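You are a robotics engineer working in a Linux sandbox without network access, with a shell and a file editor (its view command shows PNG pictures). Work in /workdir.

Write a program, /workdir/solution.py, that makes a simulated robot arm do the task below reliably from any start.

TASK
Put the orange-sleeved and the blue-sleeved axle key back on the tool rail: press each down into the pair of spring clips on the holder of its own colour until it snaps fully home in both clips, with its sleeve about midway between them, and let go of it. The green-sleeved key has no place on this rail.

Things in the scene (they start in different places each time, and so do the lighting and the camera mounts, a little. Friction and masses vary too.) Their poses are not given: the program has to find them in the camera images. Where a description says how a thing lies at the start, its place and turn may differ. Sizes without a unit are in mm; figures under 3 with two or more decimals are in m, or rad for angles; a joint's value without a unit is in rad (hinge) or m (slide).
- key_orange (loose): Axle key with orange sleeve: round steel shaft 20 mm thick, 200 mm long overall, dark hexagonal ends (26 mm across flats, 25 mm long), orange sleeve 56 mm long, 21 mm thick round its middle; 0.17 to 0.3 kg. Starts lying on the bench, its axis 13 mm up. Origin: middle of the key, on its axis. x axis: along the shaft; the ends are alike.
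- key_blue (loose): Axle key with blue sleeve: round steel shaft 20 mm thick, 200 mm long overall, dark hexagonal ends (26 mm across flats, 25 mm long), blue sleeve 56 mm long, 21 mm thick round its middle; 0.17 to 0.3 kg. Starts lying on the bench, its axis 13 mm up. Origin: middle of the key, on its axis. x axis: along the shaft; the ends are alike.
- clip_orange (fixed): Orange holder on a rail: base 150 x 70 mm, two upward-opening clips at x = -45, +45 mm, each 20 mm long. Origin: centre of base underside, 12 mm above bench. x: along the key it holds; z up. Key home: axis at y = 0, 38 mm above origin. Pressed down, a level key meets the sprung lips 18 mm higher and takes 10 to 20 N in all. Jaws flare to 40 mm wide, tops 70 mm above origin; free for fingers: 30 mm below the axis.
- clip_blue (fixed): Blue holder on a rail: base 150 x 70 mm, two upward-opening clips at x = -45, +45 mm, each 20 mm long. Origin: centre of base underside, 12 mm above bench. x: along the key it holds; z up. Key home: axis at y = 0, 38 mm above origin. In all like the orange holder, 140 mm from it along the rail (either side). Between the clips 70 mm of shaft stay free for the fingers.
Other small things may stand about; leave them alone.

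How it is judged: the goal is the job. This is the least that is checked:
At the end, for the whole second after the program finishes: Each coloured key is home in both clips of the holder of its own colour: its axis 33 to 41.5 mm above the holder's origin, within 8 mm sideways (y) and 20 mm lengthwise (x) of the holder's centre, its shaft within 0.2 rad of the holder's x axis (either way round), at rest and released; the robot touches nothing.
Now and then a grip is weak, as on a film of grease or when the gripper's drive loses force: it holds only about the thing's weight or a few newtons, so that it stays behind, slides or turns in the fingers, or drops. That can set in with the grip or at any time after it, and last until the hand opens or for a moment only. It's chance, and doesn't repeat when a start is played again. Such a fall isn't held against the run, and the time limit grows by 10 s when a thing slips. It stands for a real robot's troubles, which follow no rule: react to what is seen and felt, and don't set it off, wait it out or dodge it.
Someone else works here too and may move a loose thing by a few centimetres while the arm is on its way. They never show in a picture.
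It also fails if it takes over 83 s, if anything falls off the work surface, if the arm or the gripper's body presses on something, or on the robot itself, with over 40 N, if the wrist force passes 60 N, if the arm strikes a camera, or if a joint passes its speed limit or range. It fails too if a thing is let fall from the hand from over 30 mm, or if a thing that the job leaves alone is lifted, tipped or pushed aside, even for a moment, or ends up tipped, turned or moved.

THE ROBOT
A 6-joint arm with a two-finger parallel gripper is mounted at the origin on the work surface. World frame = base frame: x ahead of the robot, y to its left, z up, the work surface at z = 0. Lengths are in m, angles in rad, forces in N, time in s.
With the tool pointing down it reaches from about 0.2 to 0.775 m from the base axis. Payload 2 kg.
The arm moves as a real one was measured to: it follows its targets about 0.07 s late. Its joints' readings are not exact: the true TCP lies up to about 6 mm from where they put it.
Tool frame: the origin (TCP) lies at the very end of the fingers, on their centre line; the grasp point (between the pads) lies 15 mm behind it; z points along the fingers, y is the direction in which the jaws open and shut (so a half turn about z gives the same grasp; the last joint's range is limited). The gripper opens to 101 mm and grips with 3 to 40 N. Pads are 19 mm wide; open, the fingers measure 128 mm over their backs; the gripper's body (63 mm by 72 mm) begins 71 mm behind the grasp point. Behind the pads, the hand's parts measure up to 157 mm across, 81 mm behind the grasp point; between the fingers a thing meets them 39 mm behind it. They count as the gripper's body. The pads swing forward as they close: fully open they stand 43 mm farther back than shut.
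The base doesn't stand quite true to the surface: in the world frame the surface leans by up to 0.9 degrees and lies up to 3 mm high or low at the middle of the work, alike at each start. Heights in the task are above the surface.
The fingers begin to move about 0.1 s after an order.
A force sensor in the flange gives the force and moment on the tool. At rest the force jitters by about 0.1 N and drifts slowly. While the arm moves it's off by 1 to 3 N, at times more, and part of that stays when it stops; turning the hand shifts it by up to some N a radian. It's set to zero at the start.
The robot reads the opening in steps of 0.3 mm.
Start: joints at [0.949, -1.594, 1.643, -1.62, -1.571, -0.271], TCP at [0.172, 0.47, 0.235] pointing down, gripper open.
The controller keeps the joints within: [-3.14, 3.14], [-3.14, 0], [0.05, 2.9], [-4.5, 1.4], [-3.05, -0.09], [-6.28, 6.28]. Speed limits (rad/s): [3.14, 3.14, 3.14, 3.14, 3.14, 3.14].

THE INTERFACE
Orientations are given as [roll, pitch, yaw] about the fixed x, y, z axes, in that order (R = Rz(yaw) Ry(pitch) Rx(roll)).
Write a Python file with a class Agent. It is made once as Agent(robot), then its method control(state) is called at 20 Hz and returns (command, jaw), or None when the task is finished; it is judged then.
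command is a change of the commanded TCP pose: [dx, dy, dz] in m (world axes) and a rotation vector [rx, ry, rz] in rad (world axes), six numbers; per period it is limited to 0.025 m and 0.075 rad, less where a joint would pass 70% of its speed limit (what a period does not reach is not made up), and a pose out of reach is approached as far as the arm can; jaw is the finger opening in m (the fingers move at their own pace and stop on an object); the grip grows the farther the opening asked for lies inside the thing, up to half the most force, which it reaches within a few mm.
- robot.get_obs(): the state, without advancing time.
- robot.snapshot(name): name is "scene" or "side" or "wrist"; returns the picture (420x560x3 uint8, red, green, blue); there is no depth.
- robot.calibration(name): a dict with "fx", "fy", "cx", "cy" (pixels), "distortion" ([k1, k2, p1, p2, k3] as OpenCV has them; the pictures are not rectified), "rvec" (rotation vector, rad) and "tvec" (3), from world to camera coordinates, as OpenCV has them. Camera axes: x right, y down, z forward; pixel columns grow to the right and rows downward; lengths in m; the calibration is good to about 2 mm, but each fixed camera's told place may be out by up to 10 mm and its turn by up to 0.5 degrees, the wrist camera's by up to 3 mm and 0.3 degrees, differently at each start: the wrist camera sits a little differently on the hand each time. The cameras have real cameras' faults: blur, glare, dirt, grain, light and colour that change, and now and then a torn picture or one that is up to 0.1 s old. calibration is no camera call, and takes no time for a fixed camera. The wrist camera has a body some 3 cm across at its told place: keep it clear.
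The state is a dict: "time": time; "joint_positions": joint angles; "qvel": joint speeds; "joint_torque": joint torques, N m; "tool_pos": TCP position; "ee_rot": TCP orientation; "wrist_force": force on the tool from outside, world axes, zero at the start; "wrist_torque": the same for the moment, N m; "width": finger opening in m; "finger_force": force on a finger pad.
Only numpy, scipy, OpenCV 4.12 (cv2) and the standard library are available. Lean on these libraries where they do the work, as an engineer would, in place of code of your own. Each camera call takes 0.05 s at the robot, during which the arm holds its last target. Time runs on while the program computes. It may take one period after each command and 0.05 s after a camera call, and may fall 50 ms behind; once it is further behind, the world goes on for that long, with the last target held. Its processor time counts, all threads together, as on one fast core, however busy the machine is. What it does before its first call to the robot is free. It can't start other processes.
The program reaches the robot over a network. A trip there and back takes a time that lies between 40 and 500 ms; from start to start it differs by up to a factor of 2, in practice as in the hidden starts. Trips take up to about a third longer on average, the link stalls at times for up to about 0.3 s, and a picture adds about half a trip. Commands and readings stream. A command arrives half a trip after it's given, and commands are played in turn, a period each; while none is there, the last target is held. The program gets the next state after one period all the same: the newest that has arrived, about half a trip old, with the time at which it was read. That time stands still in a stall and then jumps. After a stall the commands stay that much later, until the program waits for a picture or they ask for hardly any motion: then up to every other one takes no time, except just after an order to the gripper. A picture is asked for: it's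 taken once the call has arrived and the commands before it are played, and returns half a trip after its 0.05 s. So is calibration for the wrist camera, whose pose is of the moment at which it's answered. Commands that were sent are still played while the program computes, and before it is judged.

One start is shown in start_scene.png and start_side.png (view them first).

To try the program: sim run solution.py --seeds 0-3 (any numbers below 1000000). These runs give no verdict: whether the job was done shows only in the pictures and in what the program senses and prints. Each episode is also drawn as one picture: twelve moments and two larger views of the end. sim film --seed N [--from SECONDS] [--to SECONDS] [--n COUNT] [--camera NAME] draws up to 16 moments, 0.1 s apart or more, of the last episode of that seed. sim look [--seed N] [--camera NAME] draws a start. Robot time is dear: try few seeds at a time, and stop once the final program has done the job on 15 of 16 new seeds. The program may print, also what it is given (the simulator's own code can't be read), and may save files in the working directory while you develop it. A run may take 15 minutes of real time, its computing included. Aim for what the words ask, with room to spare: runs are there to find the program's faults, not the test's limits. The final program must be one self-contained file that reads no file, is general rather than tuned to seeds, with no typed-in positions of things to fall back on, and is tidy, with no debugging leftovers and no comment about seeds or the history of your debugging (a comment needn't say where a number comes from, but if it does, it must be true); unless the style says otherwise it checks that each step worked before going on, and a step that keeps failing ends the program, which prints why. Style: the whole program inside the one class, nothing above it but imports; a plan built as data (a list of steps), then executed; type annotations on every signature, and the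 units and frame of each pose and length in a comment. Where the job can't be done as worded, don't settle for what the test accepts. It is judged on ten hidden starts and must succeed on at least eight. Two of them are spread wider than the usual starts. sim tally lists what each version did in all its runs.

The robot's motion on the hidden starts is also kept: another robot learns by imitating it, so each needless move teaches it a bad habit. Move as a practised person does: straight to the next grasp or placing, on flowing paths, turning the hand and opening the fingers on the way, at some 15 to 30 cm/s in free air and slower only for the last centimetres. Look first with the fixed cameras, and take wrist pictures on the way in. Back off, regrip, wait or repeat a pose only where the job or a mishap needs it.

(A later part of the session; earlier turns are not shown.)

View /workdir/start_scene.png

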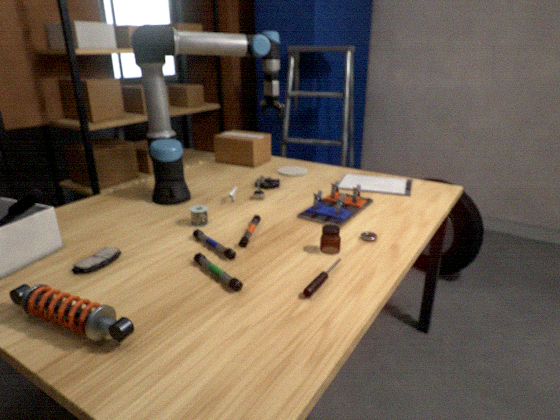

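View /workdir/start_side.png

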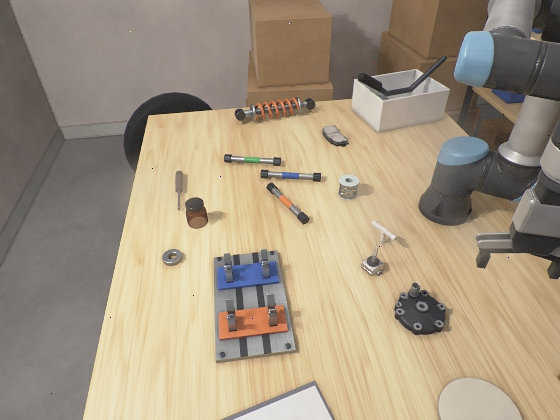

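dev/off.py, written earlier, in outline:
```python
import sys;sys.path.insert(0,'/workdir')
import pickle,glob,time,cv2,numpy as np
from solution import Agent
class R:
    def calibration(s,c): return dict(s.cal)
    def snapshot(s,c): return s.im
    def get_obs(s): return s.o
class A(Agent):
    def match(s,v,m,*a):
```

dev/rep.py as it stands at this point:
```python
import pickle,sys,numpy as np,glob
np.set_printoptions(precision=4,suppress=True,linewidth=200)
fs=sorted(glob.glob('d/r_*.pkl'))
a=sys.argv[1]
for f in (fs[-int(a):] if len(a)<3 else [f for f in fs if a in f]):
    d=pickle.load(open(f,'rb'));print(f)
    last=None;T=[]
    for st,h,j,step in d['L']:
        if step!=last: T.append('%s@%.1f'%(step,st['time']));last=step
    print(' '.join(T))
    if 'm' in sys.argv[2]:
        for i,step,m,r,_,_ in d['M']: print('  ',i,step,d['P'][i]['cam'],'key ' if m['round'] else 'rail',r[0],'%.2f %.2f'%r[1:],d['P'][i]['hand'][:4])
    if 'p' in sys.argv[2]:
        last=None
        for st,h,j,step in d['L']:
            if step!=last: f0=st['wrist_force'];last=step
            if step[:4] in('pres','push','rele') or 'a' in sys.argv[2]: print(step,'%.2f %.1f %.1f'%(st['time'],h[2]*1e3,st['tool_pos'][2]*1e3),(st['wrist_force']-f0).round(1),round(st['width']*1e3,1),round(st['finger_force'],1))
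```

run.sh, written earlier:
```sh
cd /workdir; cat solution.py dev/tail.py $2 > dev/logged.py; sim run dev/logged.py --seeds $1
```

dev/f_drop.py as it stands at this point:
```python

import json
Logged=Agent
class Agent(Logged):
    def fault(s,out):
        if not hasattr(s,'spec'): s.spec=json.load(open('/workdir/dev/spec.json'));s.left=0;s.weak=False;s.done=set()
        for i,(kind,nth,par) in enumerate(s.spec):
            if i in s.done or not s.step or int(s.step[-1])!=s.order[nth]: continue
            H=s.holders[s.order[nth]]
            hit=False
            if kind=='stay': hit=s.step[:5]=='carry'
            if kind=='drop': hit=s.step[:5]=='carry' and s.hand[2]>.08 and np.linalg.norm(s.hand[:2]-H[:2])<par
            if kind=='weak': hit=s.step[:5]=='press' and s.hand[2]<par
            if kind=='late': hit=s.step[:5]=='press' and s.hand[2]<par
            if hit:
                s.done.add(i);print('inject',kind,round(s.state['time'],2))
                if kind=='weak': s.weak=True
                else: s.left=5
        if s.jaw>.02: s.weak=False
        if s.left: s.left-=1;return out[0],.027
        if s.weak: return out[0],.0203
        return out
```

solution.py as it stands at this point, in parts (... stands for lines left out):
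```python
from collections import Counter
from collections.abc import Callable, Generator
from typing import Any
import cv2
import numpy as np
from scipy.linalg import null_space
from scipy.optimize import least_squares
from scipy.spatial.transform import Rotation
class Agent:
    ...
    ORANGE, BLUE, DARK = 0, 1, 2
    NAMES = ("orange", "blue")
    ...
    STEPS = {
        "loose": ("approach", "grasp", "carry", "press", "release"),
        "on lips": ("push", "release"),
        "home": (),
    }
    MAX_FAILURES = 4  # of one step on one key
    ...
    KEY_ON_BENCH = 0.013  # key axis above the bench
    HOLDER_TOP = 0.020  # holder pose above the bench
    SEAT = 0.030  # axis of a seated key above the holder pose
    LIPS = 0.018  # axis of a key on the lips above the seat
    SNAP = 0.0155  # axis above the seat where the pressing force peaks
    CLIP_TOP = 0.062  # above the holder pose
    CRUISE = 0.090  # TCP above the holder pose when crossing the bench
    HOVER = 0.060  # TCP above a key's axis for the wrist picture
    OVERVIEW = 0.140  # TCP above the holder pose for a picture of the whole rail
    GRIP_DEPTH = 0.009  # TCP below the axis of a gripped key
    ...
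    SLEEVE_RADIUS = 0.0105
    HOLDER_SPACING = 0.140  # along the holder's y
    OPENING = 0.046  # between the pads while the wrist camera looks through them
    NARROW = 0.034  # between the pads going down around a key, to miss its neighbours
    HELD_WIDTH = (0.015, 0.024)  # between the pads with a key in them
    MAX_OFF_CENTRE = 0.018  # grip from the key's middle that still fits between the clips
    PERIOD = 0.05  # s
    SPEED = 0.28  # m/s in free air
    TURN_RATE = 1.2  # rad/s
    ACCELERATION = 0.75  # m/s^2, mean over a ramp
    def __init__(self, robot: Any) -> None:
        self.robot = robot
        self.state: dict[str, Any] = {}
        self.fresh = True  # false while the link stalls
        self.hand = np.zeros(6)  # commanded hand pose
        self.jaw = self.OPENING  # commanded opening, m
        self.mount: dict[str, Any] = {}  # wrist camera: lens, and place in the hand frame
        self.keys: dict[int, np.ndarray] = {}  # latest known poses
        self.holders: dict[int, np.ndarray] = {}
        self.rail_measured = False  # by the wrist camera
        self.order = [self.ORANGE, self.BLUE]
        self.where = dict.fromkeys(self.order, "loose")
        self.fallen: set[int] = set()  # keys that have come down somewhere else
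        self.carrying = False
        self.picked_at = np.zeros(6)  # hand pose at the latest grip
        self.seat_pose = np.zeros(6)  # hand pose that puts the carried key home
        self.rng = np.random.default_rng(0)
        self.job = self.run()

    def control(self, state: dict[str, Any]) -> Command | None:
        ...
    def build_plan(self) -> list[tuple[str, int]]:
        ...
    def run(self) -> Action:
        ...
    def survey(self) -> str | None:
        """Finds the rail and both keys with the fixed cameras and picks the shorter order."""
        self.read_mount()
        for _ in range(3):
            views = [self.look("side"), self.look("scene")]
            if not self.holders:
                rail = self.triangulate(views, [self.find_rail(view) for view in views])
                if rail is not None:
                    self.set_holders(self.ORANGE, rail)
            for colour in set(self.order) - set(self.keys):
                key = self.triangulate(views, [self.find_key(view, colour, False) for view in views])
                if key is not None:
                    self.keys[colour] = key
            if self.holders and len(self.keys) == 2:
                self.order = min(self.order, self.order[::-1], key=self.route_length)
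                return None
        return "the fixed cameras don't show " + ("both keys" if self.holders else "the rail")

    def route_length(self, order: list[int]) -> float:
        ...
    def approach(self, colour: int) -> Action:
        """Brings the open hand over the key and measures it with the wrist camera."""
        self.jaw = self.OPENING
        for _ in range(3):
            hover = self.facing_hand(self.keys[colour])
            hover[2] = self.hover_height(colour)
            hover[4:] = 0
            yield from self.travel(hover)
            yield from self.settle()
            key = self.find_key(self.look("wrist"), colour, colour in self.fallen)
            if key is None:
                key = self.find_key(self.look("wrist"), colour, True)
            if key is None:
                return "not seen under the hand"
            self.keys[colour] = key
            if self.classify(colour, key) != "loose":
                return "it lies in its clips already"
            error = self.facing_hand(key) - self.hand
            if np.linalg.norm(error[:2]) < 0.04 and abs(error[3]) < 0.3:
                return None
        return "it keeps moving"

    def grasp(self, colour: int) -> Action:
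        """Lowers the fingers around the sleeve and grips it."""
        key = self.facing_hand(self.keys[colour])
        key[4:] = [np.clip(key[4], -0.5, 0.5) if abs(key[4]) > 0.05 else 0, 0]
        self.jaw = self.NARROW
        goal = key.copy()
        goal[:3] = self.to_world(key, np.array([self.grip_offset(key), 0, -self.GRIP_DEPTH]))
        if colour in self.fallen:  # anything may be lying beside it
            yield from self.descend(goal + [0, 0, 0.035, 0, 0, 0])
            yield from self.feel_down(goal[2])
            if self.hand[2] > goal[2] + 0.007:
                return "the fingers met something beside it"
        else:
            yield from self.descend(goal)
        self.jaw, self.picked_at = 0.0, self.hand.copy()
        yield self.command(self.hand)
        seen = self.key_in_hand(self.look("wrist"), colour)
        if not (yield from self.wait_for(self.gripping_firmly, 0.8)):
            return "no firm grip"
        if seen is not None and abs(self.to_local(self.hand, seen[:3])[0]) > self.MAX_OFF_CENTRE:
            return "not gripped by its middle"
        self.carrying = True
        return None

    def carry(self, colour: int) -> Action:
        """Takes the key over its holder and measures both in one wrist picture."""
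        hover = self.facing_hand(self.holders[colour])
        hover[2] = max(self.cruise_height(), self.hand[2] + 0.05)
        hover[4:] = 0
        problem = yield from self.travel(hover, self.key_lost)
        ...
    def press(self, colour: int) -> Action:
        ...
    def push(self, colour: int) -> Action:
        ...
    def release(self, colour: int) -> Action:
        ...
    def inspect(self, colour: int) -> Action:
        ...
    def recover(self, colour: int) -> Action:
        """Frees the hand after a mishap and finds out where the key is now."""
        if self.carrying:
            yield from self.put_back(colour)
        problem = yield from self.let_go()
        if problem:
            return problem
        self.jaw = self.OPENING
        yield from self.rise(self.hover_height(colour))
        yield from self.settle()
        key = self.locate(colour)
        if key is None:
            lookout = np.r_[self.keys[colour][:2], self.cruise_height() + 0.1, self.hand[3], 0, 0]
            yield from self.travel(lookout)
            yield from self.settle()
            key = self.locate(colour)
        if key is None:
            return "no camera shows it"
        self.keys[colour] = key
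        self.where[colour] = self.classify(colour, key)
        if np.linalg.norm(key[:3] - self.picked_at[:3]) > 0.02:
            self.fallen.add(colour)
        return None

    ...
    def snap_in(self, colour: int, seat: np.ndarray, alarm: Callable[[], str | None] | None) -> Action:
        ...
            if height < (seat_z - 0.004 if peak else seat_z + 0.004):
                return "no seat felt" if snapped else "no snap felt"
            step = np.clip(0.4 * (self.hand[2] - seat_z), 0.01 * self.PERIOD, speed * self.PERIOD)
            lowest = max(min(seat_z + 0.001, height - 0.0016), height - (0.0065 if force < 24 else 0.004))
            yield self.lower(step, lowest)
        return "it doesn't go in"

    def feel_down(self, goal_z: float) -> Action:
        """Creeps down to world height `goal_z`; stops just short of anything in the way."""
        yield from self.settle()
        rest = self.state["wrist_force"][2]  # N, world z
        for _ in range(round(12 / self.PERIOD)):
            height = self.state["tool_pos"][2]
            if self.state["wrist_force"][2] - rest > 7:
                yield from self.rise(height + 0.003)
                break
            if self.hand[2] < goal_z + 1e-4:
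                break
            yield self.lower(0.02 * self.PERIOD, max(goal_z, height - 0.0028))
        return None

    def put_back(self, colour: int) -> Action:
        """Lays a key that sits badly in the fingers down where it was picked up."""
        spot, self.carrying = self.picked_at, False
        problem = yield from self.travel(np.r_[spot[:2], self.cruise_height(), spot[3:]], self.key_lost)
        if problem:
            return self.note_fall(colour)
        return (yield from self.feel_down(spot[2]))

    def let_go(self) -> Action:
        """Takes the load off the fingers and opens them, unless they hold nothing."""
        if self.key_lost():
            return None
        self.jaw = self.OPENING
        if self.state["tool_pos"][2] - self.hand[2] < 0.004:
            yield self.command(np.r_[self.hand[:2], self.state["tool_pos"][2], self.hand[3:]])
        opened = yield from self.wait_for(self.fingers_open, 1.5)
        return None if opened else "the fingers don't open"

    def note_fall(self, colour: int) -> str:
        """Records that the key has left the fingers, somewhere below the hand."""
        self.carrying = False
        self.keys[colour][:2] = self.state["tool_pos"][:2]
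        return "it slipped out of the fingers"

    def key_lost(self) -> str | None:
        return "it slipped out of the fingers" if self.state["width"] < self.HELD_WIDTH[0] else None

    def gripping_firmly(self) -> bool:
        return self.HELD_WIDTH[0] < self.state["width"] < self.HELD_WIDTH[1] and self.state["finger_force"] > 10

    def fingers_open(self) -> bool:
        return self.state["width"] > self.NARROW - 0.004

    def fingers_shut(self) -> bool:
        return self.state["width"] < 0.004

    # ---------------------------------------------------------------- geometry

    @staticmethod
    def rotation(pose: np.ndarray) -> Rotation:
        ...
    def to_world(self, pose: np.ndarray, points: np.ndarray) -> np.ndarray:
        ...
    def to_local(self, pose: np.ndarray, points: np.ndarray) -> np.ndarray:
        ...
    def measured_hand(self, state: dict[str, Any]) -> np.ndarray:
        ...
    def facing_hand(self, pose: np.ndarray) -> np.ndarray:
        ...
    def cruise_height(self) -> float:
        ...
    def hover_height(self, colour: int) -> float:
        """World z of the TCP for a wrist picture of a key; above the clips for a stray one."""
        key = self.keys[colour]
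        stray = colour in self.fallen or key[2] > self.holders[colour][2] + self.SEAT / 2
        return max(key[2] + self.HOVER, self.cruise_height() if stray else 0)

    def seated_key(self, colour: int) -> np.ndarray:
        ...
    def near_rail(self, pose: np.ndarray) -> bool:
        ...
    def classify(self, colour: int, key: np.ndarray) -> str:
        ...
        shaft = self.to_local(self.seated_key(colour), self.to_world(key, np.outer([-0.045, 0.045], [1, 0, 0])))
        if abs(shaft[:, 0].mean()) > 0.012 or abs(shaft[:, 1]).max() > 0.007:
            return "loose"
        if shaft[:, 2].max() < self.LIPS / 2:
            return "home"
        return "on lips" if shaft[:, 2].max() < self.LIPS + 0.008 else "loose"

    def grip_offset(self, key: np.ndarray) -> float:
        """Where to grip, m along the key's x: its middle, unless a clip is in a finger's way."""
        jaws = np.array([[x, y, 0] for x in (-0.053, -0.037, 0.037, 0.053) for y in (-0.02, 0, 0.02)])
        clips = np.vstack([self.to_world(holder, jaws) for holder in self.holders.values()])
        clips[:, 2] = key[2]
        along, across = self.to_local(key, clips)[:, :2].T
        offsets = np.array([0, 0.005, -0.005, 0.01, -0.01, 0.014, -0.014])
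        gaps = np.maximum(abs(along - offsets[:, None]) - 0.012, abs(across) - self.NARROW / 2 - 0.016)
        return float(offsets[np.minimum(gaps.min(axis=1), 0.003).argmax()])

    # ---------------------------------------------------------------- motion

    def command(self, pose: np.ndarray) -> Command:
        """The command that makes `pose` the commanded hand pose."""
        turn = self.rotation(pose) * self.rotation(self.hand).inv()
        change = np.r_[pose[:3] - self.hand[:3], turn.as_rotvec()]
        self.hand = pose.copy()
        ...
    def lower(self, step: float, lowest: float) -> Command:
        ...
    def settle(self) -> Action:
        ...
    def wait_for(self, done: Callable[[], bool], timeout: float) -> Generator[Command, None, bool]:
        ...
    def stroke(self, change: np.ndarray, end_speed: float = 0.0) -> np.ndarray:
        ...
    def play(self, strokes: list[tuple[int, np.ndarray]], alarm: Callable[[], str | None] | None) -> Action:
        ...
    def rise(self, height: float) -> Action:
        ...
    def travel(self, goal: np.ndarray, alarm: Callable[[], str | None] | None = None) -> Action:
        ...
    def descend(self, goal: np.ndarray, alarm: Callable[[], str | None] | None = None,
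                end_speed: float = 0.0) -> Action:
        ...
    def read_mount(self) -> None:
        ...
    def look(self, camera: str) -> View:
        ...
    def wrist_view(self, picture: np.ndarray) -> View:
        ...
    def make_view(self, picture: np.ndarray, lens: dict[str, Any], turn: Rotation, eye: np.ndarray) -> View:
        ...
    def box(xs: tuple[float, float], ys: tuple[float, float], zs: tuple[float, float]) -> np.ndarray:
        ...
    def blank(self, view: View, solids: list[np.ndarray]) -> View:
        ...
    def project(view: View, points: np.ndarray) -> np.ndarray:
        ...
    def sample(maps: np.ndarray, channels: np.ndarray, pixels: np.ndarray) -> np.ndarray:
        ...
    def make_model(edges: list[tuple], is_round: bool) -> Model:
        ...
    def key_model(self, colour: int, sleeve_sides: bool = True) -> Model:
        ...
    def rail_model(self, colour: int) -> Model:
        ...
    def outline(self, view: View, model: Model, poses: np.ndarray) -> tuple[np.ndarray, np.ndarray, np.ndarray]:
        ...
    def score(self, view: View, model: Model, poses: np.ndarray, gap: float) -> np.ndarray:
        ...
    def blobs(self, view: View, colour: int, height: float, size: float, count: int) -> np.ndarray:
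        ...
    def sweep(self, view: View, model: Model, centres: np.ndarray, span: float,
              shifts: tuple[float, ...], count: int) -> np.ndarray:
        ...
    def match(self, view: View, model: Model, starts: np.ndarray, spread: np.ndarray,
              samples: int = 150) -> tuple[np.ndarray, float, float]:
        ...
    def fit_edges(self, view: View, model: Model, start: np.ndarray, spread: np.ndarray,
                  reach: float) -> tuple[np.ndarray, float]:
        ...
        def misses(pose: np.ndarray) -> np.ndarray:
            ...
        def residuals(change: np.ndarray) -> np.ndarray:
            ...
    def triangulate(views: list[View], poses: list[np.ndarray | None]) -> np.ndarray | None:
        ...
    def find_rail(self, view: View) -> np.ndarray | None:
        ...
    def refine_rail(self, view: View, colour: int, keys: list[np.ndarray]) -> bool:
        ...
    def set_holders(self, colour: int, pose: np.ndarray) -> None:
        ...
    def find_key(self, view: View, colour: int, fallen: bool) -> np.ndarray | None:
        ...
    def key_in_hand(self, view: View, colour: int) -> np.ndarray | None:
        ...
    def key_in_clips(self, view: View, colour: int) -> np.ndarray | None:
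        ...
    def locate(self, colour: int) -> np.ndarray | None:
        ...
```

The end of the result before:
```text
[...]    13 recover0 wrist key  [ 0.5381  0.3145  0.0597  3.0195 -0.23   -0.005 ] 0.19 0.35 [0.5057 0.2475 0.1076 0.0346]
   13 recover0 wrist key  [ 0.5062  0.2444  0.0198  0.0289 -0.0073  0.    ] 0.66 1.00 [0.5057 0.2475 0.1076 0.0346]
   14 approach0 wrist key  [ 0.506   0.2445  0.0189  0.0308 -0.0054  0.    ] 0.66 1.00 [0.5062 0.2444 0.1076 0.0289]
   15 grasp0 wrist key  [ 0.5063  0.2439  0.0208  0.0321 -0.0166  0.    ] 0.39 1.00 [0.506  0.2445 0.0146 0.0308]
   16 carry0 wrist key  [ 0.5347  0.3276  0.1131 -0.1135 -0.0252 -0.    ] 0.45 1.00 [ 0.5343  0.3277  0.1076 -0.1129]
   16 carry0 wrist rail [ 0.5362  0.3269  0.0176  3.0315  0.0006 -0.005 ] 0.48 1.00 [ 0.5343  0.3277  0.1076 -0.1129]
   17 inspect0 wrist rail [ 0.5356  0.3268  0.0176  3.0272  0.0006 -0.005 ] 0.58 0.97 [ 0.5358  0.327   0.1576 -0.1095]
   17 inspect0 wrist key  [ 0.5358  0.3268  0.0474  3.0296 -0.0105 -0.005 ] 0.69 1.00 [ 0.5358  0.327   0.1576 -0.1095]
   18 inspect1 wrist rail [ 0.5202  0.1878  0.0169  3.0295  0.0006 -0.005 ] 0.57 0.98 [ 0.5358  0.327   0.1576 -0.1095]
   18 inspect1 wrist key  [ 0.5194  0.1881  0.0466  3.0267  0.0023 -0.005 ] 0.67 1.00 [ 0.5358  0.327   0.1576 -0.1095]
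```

```bash
cd /workdir; cat > dev/a.py <<'E'
import pickle,glob,numpy as np,cv2
np.set_printoptions(precision=4,suppress=True,linewidth=200)
def ld(a): return pickle.load(open(glob.glob('d/r_*%s*'%a)[0],'rb'))
for a,t0,t1 in(('744178',10.2,12.9),('764349',25.2,27.4),('764349',31,33)):
    d=ld(a);f0=None
    for i,(st,h,j,step) in enumerate(d['L']):
        if t0<st['time']<t1:
            if f0 is None:f0=st['wrist_force']
            if i%2==0: print(a,step,round(st['time'],2),'%.1f %.1f'%(h[2]*1e3,st['tool_pos'][2]*1e3),(st['wrist_force']-f0).round(1),round(st['width']*1e3,1),round(st['finger_force'],1))
a,b=ld('744178'),ld('764349')
cv2.imwrite('pics/t.png',np.vstack([np.hstack([a['P'][i]['im'] for i in(4,5,7)]),np.hstack([b['P'][i]['im'] for i in(11,12,15)])])[...,::-1])
E
python3 dev/a.py
```

View /workdir/pics/t.png

```text
744178 grasp0 10.48 105.3 106.9 [ 0.  -0.1 -0.2] 45.9 0.0
744178 grasp0 10.58 95.1 106.7 [ 0.9 -0.2  0.3] 45.9 0.0
744178 grasp0 10.68 75.7 102.9 [-0.5  0.4  1. ] 34.8 0.0
744178 grasp0 10.78 54.3 89.7 [-0.2  0.8  0.8] 34.1 0.0
744178 grasp0 10.88 38.9 69.2 [0.7 1.3 0.1] 34.1 0.0
744178 grasp0 10.98 33.7 48.9 [ 0.5  0.9 -1.4] 34.1 0.0
744178 grasp0 11.08 33.5 36.6 [ 0.1 -0.5 -0.5] 34.1 0.0
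744178 grasp0 11.18 32.5 33.3 [-0.8  0.  -0.5] 34.1 0.0
744178 grasp0 11.28 30.5 33.3 [-0.3  0.1 -0.1] 34.1 0.0
744178 grasp0 11.38 29.1 31.9 [-0.4  0.1 -0.5] 34.1 0.0
744178 grasp0 11.4 28.8 31.6 [-0.   0.3 -0.2] 34.1 0.0
744178 grasp0 11.58 26.9 29.7 [0.3 0.3 0.2] 34.1 0.0
744178 grasp0 11.68 25.8 28.6 [0.4 0.1 0.2] 34.1 0.0
744178 grasp0 11.78 24.1 26.9 [ 0.1 -0.3 -0.6] 34.1 0.0
744178 grasp0 11.88 22.8 25.6 [ 0.2  0.4 -0.7] 34.1 0.0
744178 grasp0 11.98 21.3 24.1 [-0.2  0.1 -0.6] 34.1 0.0
744178 grasp0 12.08 19.9 22.7 [ 0.1  0.  -0.2] 34.1 0.0
744178 grasp0 12.18 18.4 21.2 [-0.1  0.5 -0.3] 34.1 0.0
744178 grasp0 12.28 17.1 19.9 [-0.   0.2 -0.2] 34.1 0.0
744178 grasp0 12.38 15.6 18.4 [-0.1  0.4  0.2] 34.1 0.0
744178 grasp0 12.48 14.2 17.0 [0.1 0.3 0.3] 34.1 0.0
744178 grasp0 12.58 14.1 16.1 [-5.   0.5 16.6] 34.1 8.3
744178 grasp0 12.68 18.6 15.8 [-9.2  0.4 29.6] 34.1 14.7
744178 recover0 12.78 16.3 16.3 [1.8 0.6 4.2] 34.1 1.9
744178 recover0 12.88 17.9 18.5 [0.4 1.  0.1] 34.1 0.0
764349 grasp0 25.22 21.7 24.5 [0. 0. 0.] 34.1 0.0
764349 grasp0 25.32 19.9 22.7 [ 0.  -0.4 -0.3] 34.1 0.0
764349 grasp0 25.41 18.6 21.4 [ 0.2  0.  -0.4] 34.1 0.0
764349 grasp0 25.52 16.9 19.7 [0.1 0.1 0.2] 34.1 0.0
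764349 grasp0 25.62 15.4 18.2 [0.4 0.8 0.5] 34.1 0.0
764349 grasp0 25.72 13.8 16.6 [0.1 0.9 0.6] 34.1 0.0
764349 grasp0 25.82 12.2 15.0 [-0.2  0.7  0.5] 34.1 0.0
764349 grasp0 25.92 10.6 13.4 [0.1 1.2 0.6] 34.1 0.0
764349 grasp0 26.02 10.6 11.8 [0.  0.8 2.1] 34.1 0.9
764349 grasp0 26.26 10.6 12.3 [-21.7 -21.2  45.6] 28.1 22.7
764349 grasp0 26.36 10.6 12.4 [-21.6 -21.4  45.3] 27.8 22.5
764349 grasp0 26.46 10.6 12.4 [-21.7 -21.4  45.2] 27.8 22.5
764349 grasp0 26.56 10.6 12.4 [-21.5 -21.4  45.2] 27.8 22.5
764349 grasp0 26.67 10.6 12.4 [-21.7 -21.2  45.1] 27.8 22.5
764349 grasp0 26.76 10.6 12.4 [-21.9 -21.4  45.1] 27.8 22.5
764349 grasp0 26.86 10.6 12.4 [-21.9 -21.5  45.3] 27.8 22.5
764349 recover0 26.96 12.4 12.4 [-21.8 -21.2  45.1] 27.8 22.5
764349 recover0 27.05 12.4 12.4 [-20.4 -21.3  43.2] 27.4 21.6
764349 recover0 27.15 12.4 13.3 [1.2 0.9 0.4] 26.2 0.0
764349 recover0 27.26 13.8 12.6 [1.1 0.1 0.2] 39.9 0.0
764349 recover0 27.36 23.0 12.6 [ 1.1  0.3 -0.6] 45.9 0.0
764349 grasp0 31.09 25.4 28.2 [-0.   0.1  0.2] 34.1 0.0
764349 grasp0 31.19 24.0 26.8 [0.1 0.2 0.3] 34.1 0.0
764349 grasp0 31.29 22.6 25.4 [0.  0.1 0.1] 34.1 0.0
764349 grasp0 31.39 21.3 24.1 [-0.4 -0.5  0.4] 34.1 0.0
764349 grasp0 31.42 20.9 23.7 [ 0.  -0.1  0.6] 34.1 0.0
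764349 grasp0 31.58 18.9 21.5 [-1.  -0.3  0. ] 34.1 0.0
764349 grasp0 31.69 17.8 20.6 [-0.5 -0.3  0.3] 34.1 0.0
764349 grasp0 31.78 16.1 18.9 [-0.  -0.6  0.1] 34.1 0.0
764349 grasp0 31.88 14.8 17.6 [ 0.1 -0.3  0.8] 34.1 0.0
764349 grasp0 31.99 13.1 15.9 [-0.3 -0.6  1.2] 34.1 0.0
764349 grasp0 32.09 11.7 14.5 [-0.   0.   1.6] 34.1 0.0
764349 grasp0 32.18 10.2 13.0 [0.  0.1 0.4] 34.1 0.0
764349 grasp0 32.29 10.3 11.6 [-7.9 -1.  17.5] 34.1 8.5
764349 grasp0 32.39 14.2 11.4 [-16.4  -2.8  34.3] 34.1 17.2
764349 grasp0 32.49 14.6 11.9 [ 0.2 -0.6 -0.9] 34.1 0.0
764349 carry0 32.82 14.7 14.8 [-0.9 -0.4  3.3] 18.5 17.6
764349 carry0 32.92 19.3 14.8 [-0.2  0.2  1.8] 18.5 17.6
```

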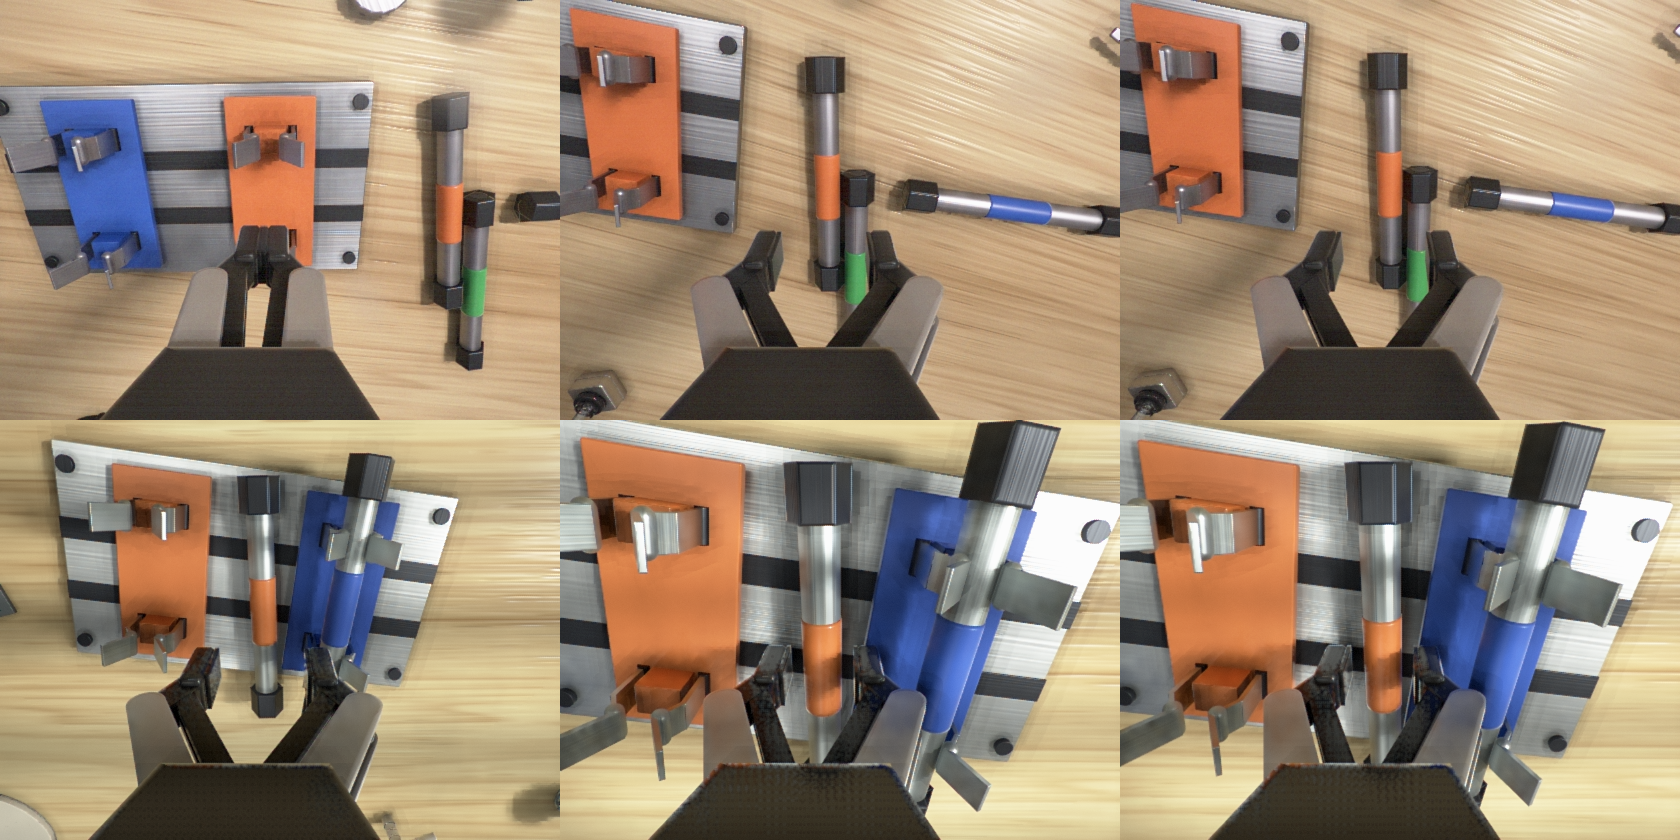

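```bash
cd /workdir; python3 - <<'E'
s=open('solution.py').read()
def rep(a,b):
    global s
    assert s.count(a)==1,(s.count(a),a)
    s=s.replace(a,b)
def between(a,b,new):
    global s
    i=s.index(a);j=s.index(b,i);s=s[:i]+new+s[j:]
rep('''            key = self.find_key(self.look("wrist"), colour, colour in self.fallen)
            if key is None:
                key = self.find_key(self.look("wrist"), colour, True)
            if key is None:
                return "not seen under the hand"
            self.keys[colour] = key
''','''            for anywhere in (colour in self.fallen, True):
                view = self.look("wrist")
                key = self.find_key(view, colour, anywhere)
                if key is not None:
                    break
            else:
                return "not seen under the hand"
            self.keys[colour] = key = self.facing_hand(key)
''')
rep('''            error = self.facing_hand(key) - self.hand
            if np.linalg.norm(error[:2]) < 0.04 and abs(error[3]) < 0.3:
''','''            if np.linalg.norm(key[:2] - self.hand[:2]) < 0.04 and abs(key[3] - self.hand[3]) < 0.3:
                self.grip_offset = self.free_grip(view, key) if colour in self.fallen else 0.0
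''')
between('    def grasp','    def carry','''    def grasp(self, colour: int) -> Action:
        """Lowers the fingers around the sleeve and grips it."""
        self.jaw = self.NARROW
        goal = self.grip_pose(self.keys[colour])
        if colour in self.fallen:
            problem = yield from self.feel_around(goal)
            if problem:
                return problem
        else:
            self.places[colour] = self.keys[colour].copy()
            yield from self.descend(goal)
        self.jaw = 0.0
        yield self.command(self.hand)
        seen = self.key_in_hand(self.look("wrist"), colour)  # while the fingers close
        if not (yield from self.wait_for(self.gripping_firmly, 0.8)):
            return "no firm grip"
        if abs(self.grip_offset) > self.MAX_OFF_CENTRE:
            self.carrying = True
            return "its middle is blocked, so it has to be laid down clear first"
        if seen is not None and abs(self.to_local(self.hand, seen[:3])[0]) > self.MAX_OFF_CENTRE:
            return "not gripped by its middle"
        self.carrying = True
        return None

''')
between('    def feel_down','    def let_go','''    def feel_down(self, goal_z: float) -> Action:
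        """Creeps down to world height `goal_z`; stops just short of anything in the way."""
        yield from self.settle()
        rest = self.state["wrist_force"][2]  # N, world z
        for _ in range(round(12 / self.PERIOD)):
            height = self.state["tool_pos"][2]
            if self.state["wrist_force"][2] - rest > 6:
                yield from self.rise(height + 0.002)
                yield from self.settle()
                break
            if height < goal_z + 0.0005:
                return None
            yield self.lower(0.02 * self.PERIOD, max(goal_z, height - 0.0026))
        return "the fingers met something"

    def feel_around(self, goal: np.ndarray) -> Action:
        """Gets the pads onto a fallen key, at hand pose `goal`, minding what lies beside it."""
        yield from self.descend(goal + [0, 0, 0.03, 0, 0, 0])
        problem = yield from self.feel_down(goal[2])
        if problem and 0.003 < self.hand[2] - goal[2] < 0.014 and self.near_rail(goal):
            # A finger stands on an edge of the rail: draw the key away from it.
            edge = min((self.to_local(goal, holder[:3])[1] for holder in self.holders.values()), key=abs)
            clear = self.to_world(self.hand, np.array([0, -0.016 * np.sign(edge), 0]))
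            yield from self.travel(np.r_[clear, self.hand[3:]])
            problem = yield from self.feel_down(goal[2])
        if self.hand[2] > goal[2] + 0.006:
            return problem
        # The pads swing down as they close, so the hand gives way if they touch.
        rest = self.state["wrist_force"][2]  # N, world z
        for _ in range(round(3 / self.PERIOD)):
            touching = self.state["wrist_force"][2] - rest > 6
            if self.jaw < 2 * self.SLEEVE_RADIUS and not touching:
                return None
            self.jaw -= 0.001 * (self.fresh and not touching)
            yield self.command(self.hand + [0, 0, 0.0004 * (self.fresh and touching), 0, 0, 0])
        return "the fingers are caught"

    def put_back(self, colour: int) -> Action:
        """Lays a key that sits badly in the fingers down where it first lay."""
        self.carrying = False
        spot = self.grip_pose(self.facing_hand(self.places[colour]))
        if (yield from self.travel(np.r_[spot[:2], self.cruise_height(), spot[3:]], self.key_lost)):
            return self.note_fall(colour)
        self.keys[colour] = self.places[colour].copy()
        yield from self.descend(spot + [0, 0, 0.06, 0, 0, 0])
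        return (yield from self.feel_down(spot[2]))

''')
between('    def grip_offset','    # ---------------------------------------------------------------- motion','''    def grip_pose(self, key: np.ndarray) -> np.ndarray:
        """The hand pose that grips the key at the chosen offset, tilted with it if it leans."""
        pose = np.r_[key[:4], np.clip(key[4], -0.5, 0.5) if abs(key[4]) > 0.05 else 0, 0]
        pose[:3] = self.to_world(pose, np.array([self.grip_offset, 0, -self.GRIP_DEPTH]))
        return pose

    def free_grip(self, view: View, key: np.ndarray) -> float:
        """The offset, m along the key's x, nearest its middle at which both fingers have room."""
        offsets = np.array([0, 0.007, -0.007, 0.014, -0.014, 0.028, -0.028, 0.04, -0.04])
        jaws = np.array([[x, y, 0] for x in (-0.053, -0.037, 0.037, 0.053) for y in (-0.02, 0, 0.02)])
        clips = np.vstack([self.to_world(holder, jaws) for holder in self.holders.values()])
        clips[:, 2] = key[2]
        along, across = self.to_local(key, clips)[:, :2].T
        gaps = np.maximum(abs(along - offsets[:, None]) - 0.012, abs(across) - self.NARROW / 2 - 0.014)
        merit = 2.0 * (gaps.min(axis=1) > 0.002)
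        if key[2] < min(holder[2] for holder in self.holders.values()):
            # On the bench, there is room where the fingers' footprints have the bench's colour.
            footprints = np.array([[x, y, 0] for x in np.linspace(-0.012, 0.012, 7)
                                   for y in (-0.029, -0.023, -0.017, 0.017, 0.023, 0.029)])
            pixels = self.project(view, self.to_world(key, footprints + offsets[:, None, None] * [1, 0, 0]))
            tint = self.sample(view["ratios"], np.full(len(footprints), self.BLUE), pixels)
            tint -= np.nanpercentile(view["ratios"][self.BLUE, ::4, ::4], 35)
            merit += (abs(tint) > 0.14).mean(axis=1) < 0.08
        return float(offsets[merit.argmax()])

''')
rep('''        self.picked_at = np.zeros(6)  # hand pose at the latest grip
''','''        self.grip_offset = 0.0  # m along the key's x, from its middle
''')
rep('''        self.holders: dict[int, np.ndarray] = {}
''','''        self.places: dict[int, np.ndarray] = {}  # the keys' poses before they were first picked up
        self.holders: dict[int, np.ndarray] = {}
''')
rep('''                    self.keys[colour] = key
            if self.holders and''','''                    self.keys[colour], self.places[colour] = key, key.copy()
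            if self.holders and''')
rep('''        if np.linalg.norm(key[:3] - self.picked_at[:3]) > 0.02:
            self.fallen.add(colour)
''','''        self.fallen.discard(colour)
        if np.linalg.norm(key[:3] - self.places[colour][:3]) > 0.015:
            self.fallen.add(colour)
''')
rep('''        key = self.keys[colour]
        stray = colour in self.fallen or key[2] > self.holders[colour][2] + self.SEAT / 2
        return max(key[2] + self.HOVER, self.cruise_height() if stray else 0)
''','''        key = self.keys[colour]
        stray = np.linalg.norm(key[:2] - self.places[colour][:2]) > 0.05
        return max(key[2] + self.HOVER, self.cruise_height() if stray else 0)
''')
open('solution.py','w').write(s)
E
cat > dev/a.py <<'E'
import sys;sys.path.insert(0,'/workdir/dev')
from off import *
for f in sorted(glob.glob('d/r_*.pkl')):
    d=pickle.load(open(f,'rb'));a=Agent(R());a.mount=d['mount'];a.holders=d['holders'];out=[]
    for i,P in enumerate(d['P']):
        if P['step'][:4]=='appr' and P['cam']=='wrist':
            a.hand=P['hand'];a.state=P['o'];v=a.wrist_view(P['im']);k=a.find_key(v,int(P['step'][-1]),False)
            out.append(None if k is None else a.free_grip(v,a.facing_hand(k)))
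    print(f,out)
E
python3 dev/a.py;  bash dev/run.sh 12 dev/f_drop.py; bash dev/run.sh 14 dev/f_drop.py; python3 dev/rep.py 2 m | grep -v "scene"
```

```text
d/r_1799218327272.pkl [0.0, 0.0]
d/r_1799218328593.pkl [0.0, 0.0]
d/r_1799218329183.pkl [0.0, 0.0, 0.0]
d/r_1799218422361.pkl [0.0, 0.0]
d/r_1799218423919.pkl [0.0, 0.0, 0.0]
d/r_1799218425171.pkl [0.0, 0.0]
d/r_1799218429431.pkl [0.0, 0.0]
d/r_1799218454313.pkl [0.0, 0.0, 0.0, 0.0]
d/r_1799218454568.pkl [0.0, 0.0]
d/r_1799218705694.pkl [0.0, 0.0, 0.0, 0.0]
d/r_1799218744178.pkl [0.0, 0.028, 0.028, 0.028, 0.028]
d/r_1799218755910.pkl [0.0, 0.0, 0.0, 0.0]
d/r_1799218764349.pkl [0.0, 0.0, 0.0, 0.0, 0.0]
seed 12: ran (47.14 s, 2.01 s of it while the program computed)
  peaks (forces smoothed over 0.04 s; joint_speed as a share of its limit): {'wrist_N': 31.39, 'joint_speed': 0.48}
  printed:
    inject drop 6.83
    7.6 s, blue key, carry: it slipped out of the fingers.
    inject drop 21.23
    21.8 s, orange key, carry: it slipped out of the fingers.
    28.1 s, orange key, carry: it slipped out of the fingers.
    34.4 s, orange key, carry: it slipped out of the fingers.
    Both keys are home.
    /workdir/d/r_1799218939108.pkl
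seed 12 drawn, picture: /workdir/pics/film_36_12.png
1 run
seed 14: ran (49.4 s, 1.6 s of it while the program computed)
  peaks (forces smoothed over 0.04 s; joint_speed as a share of its limit): {'wrist_N': 17.06, 'joint_speed': 0.29}
  printed:
    inject drop 7.85
    8.6 s, orange key, carry: it slipped out of the fingers.
    13.9 s, orange key, grasp: its middle is blocked, so it has to be laid down clear first.
    24.8 s, orange key, carry: it slipped out of the fingers.
    inject drop 37.23
    37.8 s, blue key, carry: it slipped out of the fingers.
    Both keys are home.
    /workdir/d/r_1799219004832.pkl
seed 14 drawn, picture: /workdir/pics/film_37_14.png
1 run
d/r_1799218939108.pkl
approach1@0.0 grasp1@4.1 carry1@5.3 recover1@7.6 approach1@7.7 grasp1@9.3 carry1@13.1 press1@14.7 release1@16.5 approach0@16.8 grasp0@18.4 carry0@19.6 recover0@21.8 approach0@21.9 grasp0@23.4 carry0@27.6 recover0@28.1 approach0@28.7 grasp0@29.1 carry0@33.9 recover0@34.4 approach0@35.0 grasp0@35.4 carry0@41.1 press0@42.3 release0@44.2 inspect0@44.5 inspect1@45.4
   2 approach1 wrist key  [ 0.645  -0.1815  0.0081  1.3719 -0.0056  0.    ] 0.68 1.00 [ 0.6548 -0.1895  0.073   1.3711]
   3 grasp1 wrist key  [ 0.6453 -0.181   0.0075  1.3704 -0.0184 -0.    ] 0.42 1.00 [ 0.645  -0.1815 -0.0009  1.3719]
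   4 recover1 wrist rail [ 0.5174  0.1886  0.0167  3.0279  0.0005 -0.0055] 0.61 0.96 [ 0.5233  0.1851  0.11   -0.1258]
   4 recover1 wrist key  [ 0.506   0.176   0.0604  3.009   0.1895 -0.0055] 0.21 0.60 [ 0.5233  0.1851  0.11   -0.1258]
   4 recover1 wrist key  [ 0.5444  0.0953  0.0113  0.3493 -0.0053  0.    ] 0.38 0.52 [ 0.5233  0.1851  0.11   -0.1258]
   4 recover1 wrist key  [ 0.5462  0.09    0.0154  0.2677 -0.0572  0.    ] 0.65 0.82 [ 0.5233  0.1851  0.11   -0.1258]
   5 approach1 wrist key  [0.5529 0.0651 0.0086 0.288  0.0005 0.    ] 0.60 1.00 [0.5462 0.09   0.1075 0.2677]
   6 grasp1 wrist key  [ 0.5528  0.065   0.0091  0.2881 -0.0008  0.    ] 0.42 1.00 [ 0.5529  0.0651 -0.0004  0.288 ]
   7 carry1 wrist key  [ 0.5174  0.1884  0.1168 -0.1138 -0.0089  0.    ] 0.44 1.00 [ 0.5174  0.1886  0.1075 -0.1137]
   7 carry1 wrist rail [ 0.5176  0.1889  0.0167  3.0277  0.0005 -0.0055] 0.52 0.93 [ 0.5174  0.1886  0.1075 -0.1137]
   8 approach0 wrist key  [ 0.4444 -0.0152  0.0072  2.8289 -0.0061  0.    ] 0.66 1.00 [ 0.453 -0.021  0.073 -0.331]
   9 grasp0 wrist key  [ 0.4443 -0.0154  0.0071 -0.3101  0.0109 -0.    ] 0.42 1.00 [ 0.4444 -0.0152 -0.0018 -0.3127]
   10 recover0 wrist rail [ 0.5358  0.327   0.0175  3.0297  0.0005 -0.0055] 0.53 0.94 [ 0.5335  0.3279  0.1075 -0.1139]
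   10 recover0 wrist key  [ 0.5289  0.3151  0.0605  3.0144  0.1999 -0.0055] 0.19 0.55 [ 0.5335  0.3279  0.1075 -0.1139]
   10 recover0 wrist key  [0.5062 0.2478 0.0161 0.0891 0.0014 0.    ] 0.44 0.64 [ 0.5335  0.3279  0.1075 -0.1139]
   10 recover0 wrist key  [ 0.5147  0.2461  0.0348  0.0233 -0.105  -0.    ] 0.59 0.88 [ 0.5335  0.3279  0.1075 -0.1139]
   11 approach0 wrist key  [ 0.5066  0.2472  0.02    0.0369 -0.0056 -0.    ] 0.64 1.00 [0.5147 0.2461 0.1075 0.0233]
   12 grasp0 wrist key  [ 0.5065  0.2475  0.0204  0.0383 -0.0146  0.    ] 0.38 1.00 [0.5066 0.2472 0.0136 0.0369]
   13 recover0 wrist rail [ 0.5342  0.3278  0.0175  3.0288  0.0005 -0.0055] 0.64 0.94 [0.5067 0.2474 0.1075 0.0365]
   13 recover0 wrist key  [ 0.5378  0.3155  0.0581  3.0254 -0.1972 -0.0055] 0.19 0.35 [0.5067 0.2474 0.1075 0.0365]
   13 recover0 wrist key  [ 0.5059  0.2472  0.0193  0.0359 -0.0046  0.    ] 0.66 1.00 [0.5067 0.2474 0.1075 0.0365]
   14 approach0 wrist key  [ 0.5062  0.2473  0.0196  0.0349 -0.0059  0.    ] 0.67 1.00 [0.5059 0.2472 0.1075 0.0359]
   15 grasp0 wrist key  [ 0.5063  0.2476  0.0203  0.0359 -0.0168  0.    ] 0.38 1.00 [0.5062 0.2473 0.0136 0.0349]
   16 recover0 wrist rail [ 0.5342  0.3277  0.0175  3.028   0.0005 -0.0055] 0.66 0.95 [0.5063 0.2475 0.1075 0.0346]
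   16 recover0 wrist key  [ 0.5391  0.316   0.0618  3.0301 -0.2122 -0.0055] 0.19 0.35 [0.5063 0.2475 0.1075 0.0346]
   16 recover0 wrist key  [ 0.5061  0.2472  0.0197  0.0336 -0.0028  0.    ] 0.67 1.00 [0.5063 0.2475 0.1075 0.0346]
   17 approach0 wrist key  [ 0.506   0.2474  0.019   0.0342 -0.0046  0.    ] 0.67 1.00 [0.5061 0.2472 0.1075 0.0336]
   18 grasp0 wrist key  [ 0.5058  0.2621  0.0205  0.0341 -0.0161  0.    ] 0.43 1.00 [0.5054 0.2634 0.01   0.0342]
   19 carry0 wrist key  [ 0.5347  0.3277  0.118  -0.1173 -0.0271 -0.    ] 0.45 1.00 [ 0.5342  0.3277  0.1075 -0.1136]
   19 carry0 wrist rail [ 0.5361  0.3269  0.0175  3.031   0.0005 -0.0055] 0.44 1.00 [ 0.5342  0.3277  0.1075 -0.1136]
   20 inspect0 wrist rail [ 0.5358  0.3269  0.0175  3.0271  0.0005 -0.0055] 0.57 0.95 [ 0.5356  0.3269  0.1575 -0.1068]
   20 inspect0 wrist key  [ 0.5357  0.3268  0.0475  3.0316 -0.0088 -0.0055] 0.69 1.00 [ 0.5356  0.3269  0.1575 -0.1068]
   21 inspect1 wrist rail [ 0.52    0.1878  0.0167  3.0292  0.0005 -0.0055] 0.56 0.95 [ 0.5356  0.3269  0.1575 -0.1068]
   21 inspect1 wrist key  [ 0.5195  0.1885  0.0464  3.0274  0.0028 -0.0055] 0.69 1.00 [ 0.5356  0.3269  0.1575 -0.1068]
d/r_1799219004832.pkl
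approach0@0.0 grasp0@4.5 carry0@5.7 recover0@8.6 approach0@8.6 grasp0@10.0 recover0@13.8 approach0@22.3 grasp0@23.1 carry0@24.3 recover0@24.8 approach0@25.1 grasp0@25.6 carry0@26.7 press0@29.7 release0@31.5 approach1@31.8 grasp1@34.0 carry1@35.2 recover1@37.8 approach1@37.9 grasp1@39.5 carry1@43.2 press1@44.5 release1@46.4 inspect1@46.7 inspect0@47.7
   2 approach0 wrist key  [ 0.5121 -0.3959  0.0018  0.91   -0.0001  0.    ] 0.63 1.00 [ 0.5207 -0.396   0.073   0.897 ]
   3 grasp0 wrist key  [ 0.5126 -0.3959  0.0026  0.9123 -0.0064  0.    ] 0.41 1.00 [ 0.5121 -0.3959 -0.0072  0.91  ]
   4 recover0 wrist rail [0.6098 0.1714 0.0166 0.1628 0.0009 0.0041] 0.61 0.93 [0.614  0.1738 0.11   0.1497]
   4 recover0 wrist key  [ 0.5991  0.1581  0.0615  0.1601 -0.2307  0.0041] 0.18 0.40 [0.614  0.1738 0.11   0.1497]
   4 recover0 wrist key  [0.6016 0.0284 0.0071 0.3911 0.0003 0.    ] 0.51 0.91 [0.614  0.1738 0.11   0.1497]
   5 approach0 wrist key  [0.5993 0.0295 0.008  0.392  0.0008 0.    ] 0.57 1.00 [0.6016 0.0284 0.1072 0.3911]
   6 grasp0 wrist key  [ 0.6095  0.0331  0.0089  0.3894 -0.0084 -0.    ] 0.18 0.60 [ 0.6252  0.0402 -0.001   0.392 ]
   6 grasp0 wrist key  [ 0.6003  0.0292  0.0122  0.3914  0.0614 -0.    ] 0.41 0.80 [ 0.6252  0.0402 -0.001   0.392 ]
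   7 recover0 wrist key  [ 0.5121 -0.3965  0.0007  0.909  -0.0022 -0.    ] 0.46 1.00 [ 0.5293 -0.3738  0.0618  0.91  ]
   8 approach0 wrist key  [ 0.5125 -0.3958  0.0017  0.9093 -0.0042 -0.    ] 0.64 1.00 [ 0.5121 -0.3965  0.0607  0.909 ]
   9 grasp0 wrist key  [ 0.5131 -0.3962  0.0023  0.9129 -0.0119 -0.    ] 0.41 1.00 [ 0.5125 -0.3958 -0.0073  0.9093]
   10 recover0 wrist key  [ 0.5128 -0.3957  0.0016  0.9069 -0.0072  0.    ] 0.63 1.00 [ 0.5125 -0.3958  0.0617  0.9093]
   11 approach0 wrist key  [ 0.5129 -0.396   0.0014  0.9082 -0.0042  0.    ] 0.64 1.00 [ 0.5128 -0.3957  0.0616  0.9069]
   12 grasp0 wrist key  [ 0.5134 -0.3964  0.0025  0.9111 -0.0061  0.    ] 0.40 1.00 [ 0.5129 -0.396  -0.0076  0.9082]
   13 carry0 wrist key  [ 0.6101  0.1703  0.1169  0.1625 -0.023  -0.    ] 0.44 1.00 [0.6098 0.1714 0.1072 0.1628]
   13 carry0 wrist rail [0.6098 0.1717 0.0166 0.1616 0.0009 0.0041] 0.58 0.96 [0.6098 0.1714 0.1072 0.1628]
   14 approach1 wrist key  [ 0.6379 -0.1484  0.0068  1.7596 -0.0069 -0.    ] 0.62 1.00 [ 0.6433 -0.1484  0.073  -1.3916]
   15 grasp1 wrist key  [ 0.6379 -0.1482  0.0065 -1.3827  0.0153 -0.    ] 0.39 1.00 [ 0.6379 -0.1484 -0.0022 -1.382 ]
   16 recover1 wrist rail [0.5897 0.3094 0.0172 0.1616 0.0009 0.0041] 0.52 1.00 [0.5873 0.3099 0.1072 0.1616]
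   16 recover1 wrist key  [0.5862 0.2975 0.0627 0.1849 0.0013 0.0041] 0.15 0.30 [0.5873 0.3099 0.1072 0.1616]
   16 recover1 wrist key  [ 0.595   0.2412  0.0146  0.399   0.0062 -0.    ] 0.30 0.45 [0.5873 0.3099 0.1072 0.1616]
   16 recover1 wrist key  [ 0.5984  0.2419  0.0215  0.2144 -0.009   0.    ] 0.49 0.97 [0.5873 0.3099 0.1072 0.1616]
   17 approach1 wrist key  [0.597  0.2416 0.0215 0.2197 0.0023 0.    ] 0.65 1.00 [0.5984 0.2419 0.1072 0.2144]
   18 grasp1 wrist key  [ 0.5973  0.2415  0.0221  0.2194 -0.0042  0.    ] 0.40 1.00 [0.597  0.2416 0.0125 0.2197]
   19 carry1 wrist key  [ 0.5903  0.3083  0.1166  0.1632 -0.0117  0.    ] 0.44 1.00 [0.5897 0.3094 0.1072 0.1616]
   19 carry1 wrist rail [0.5896 0.3094 0.0172 0.1651 0.0009 0.0041] 0.50 0.96 [0.5897 0.3094 0.1072 0.1616]
   20 inspect1 wrist rail [0.5895 0.3095 0.0172 0.1598 0.0009 0.0041] 0.55 0.95 [0.589  0.3106 0.1572 0.1635]
   20 inspect1 wrist key  [0.588  0.3094 0.0461 0.1618 0.0034 0.0041] 0.65 1.00 [0.589  0.3106 0.1572 0.1635]
   21 inspect0 wrist rail [0.612  0.1714 0.0166 0.1602 0.0009 0.0041] 0.55 0.95 [0.589  0.3106 0.1572 0.1635]
   21 inspect0 wrist key  [ 0.6118  0.172   0.0465  0.1605 -0.0066  0.0041] 0.65 1.00 [0.589  0.3106 0.1572 0.1635]
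```

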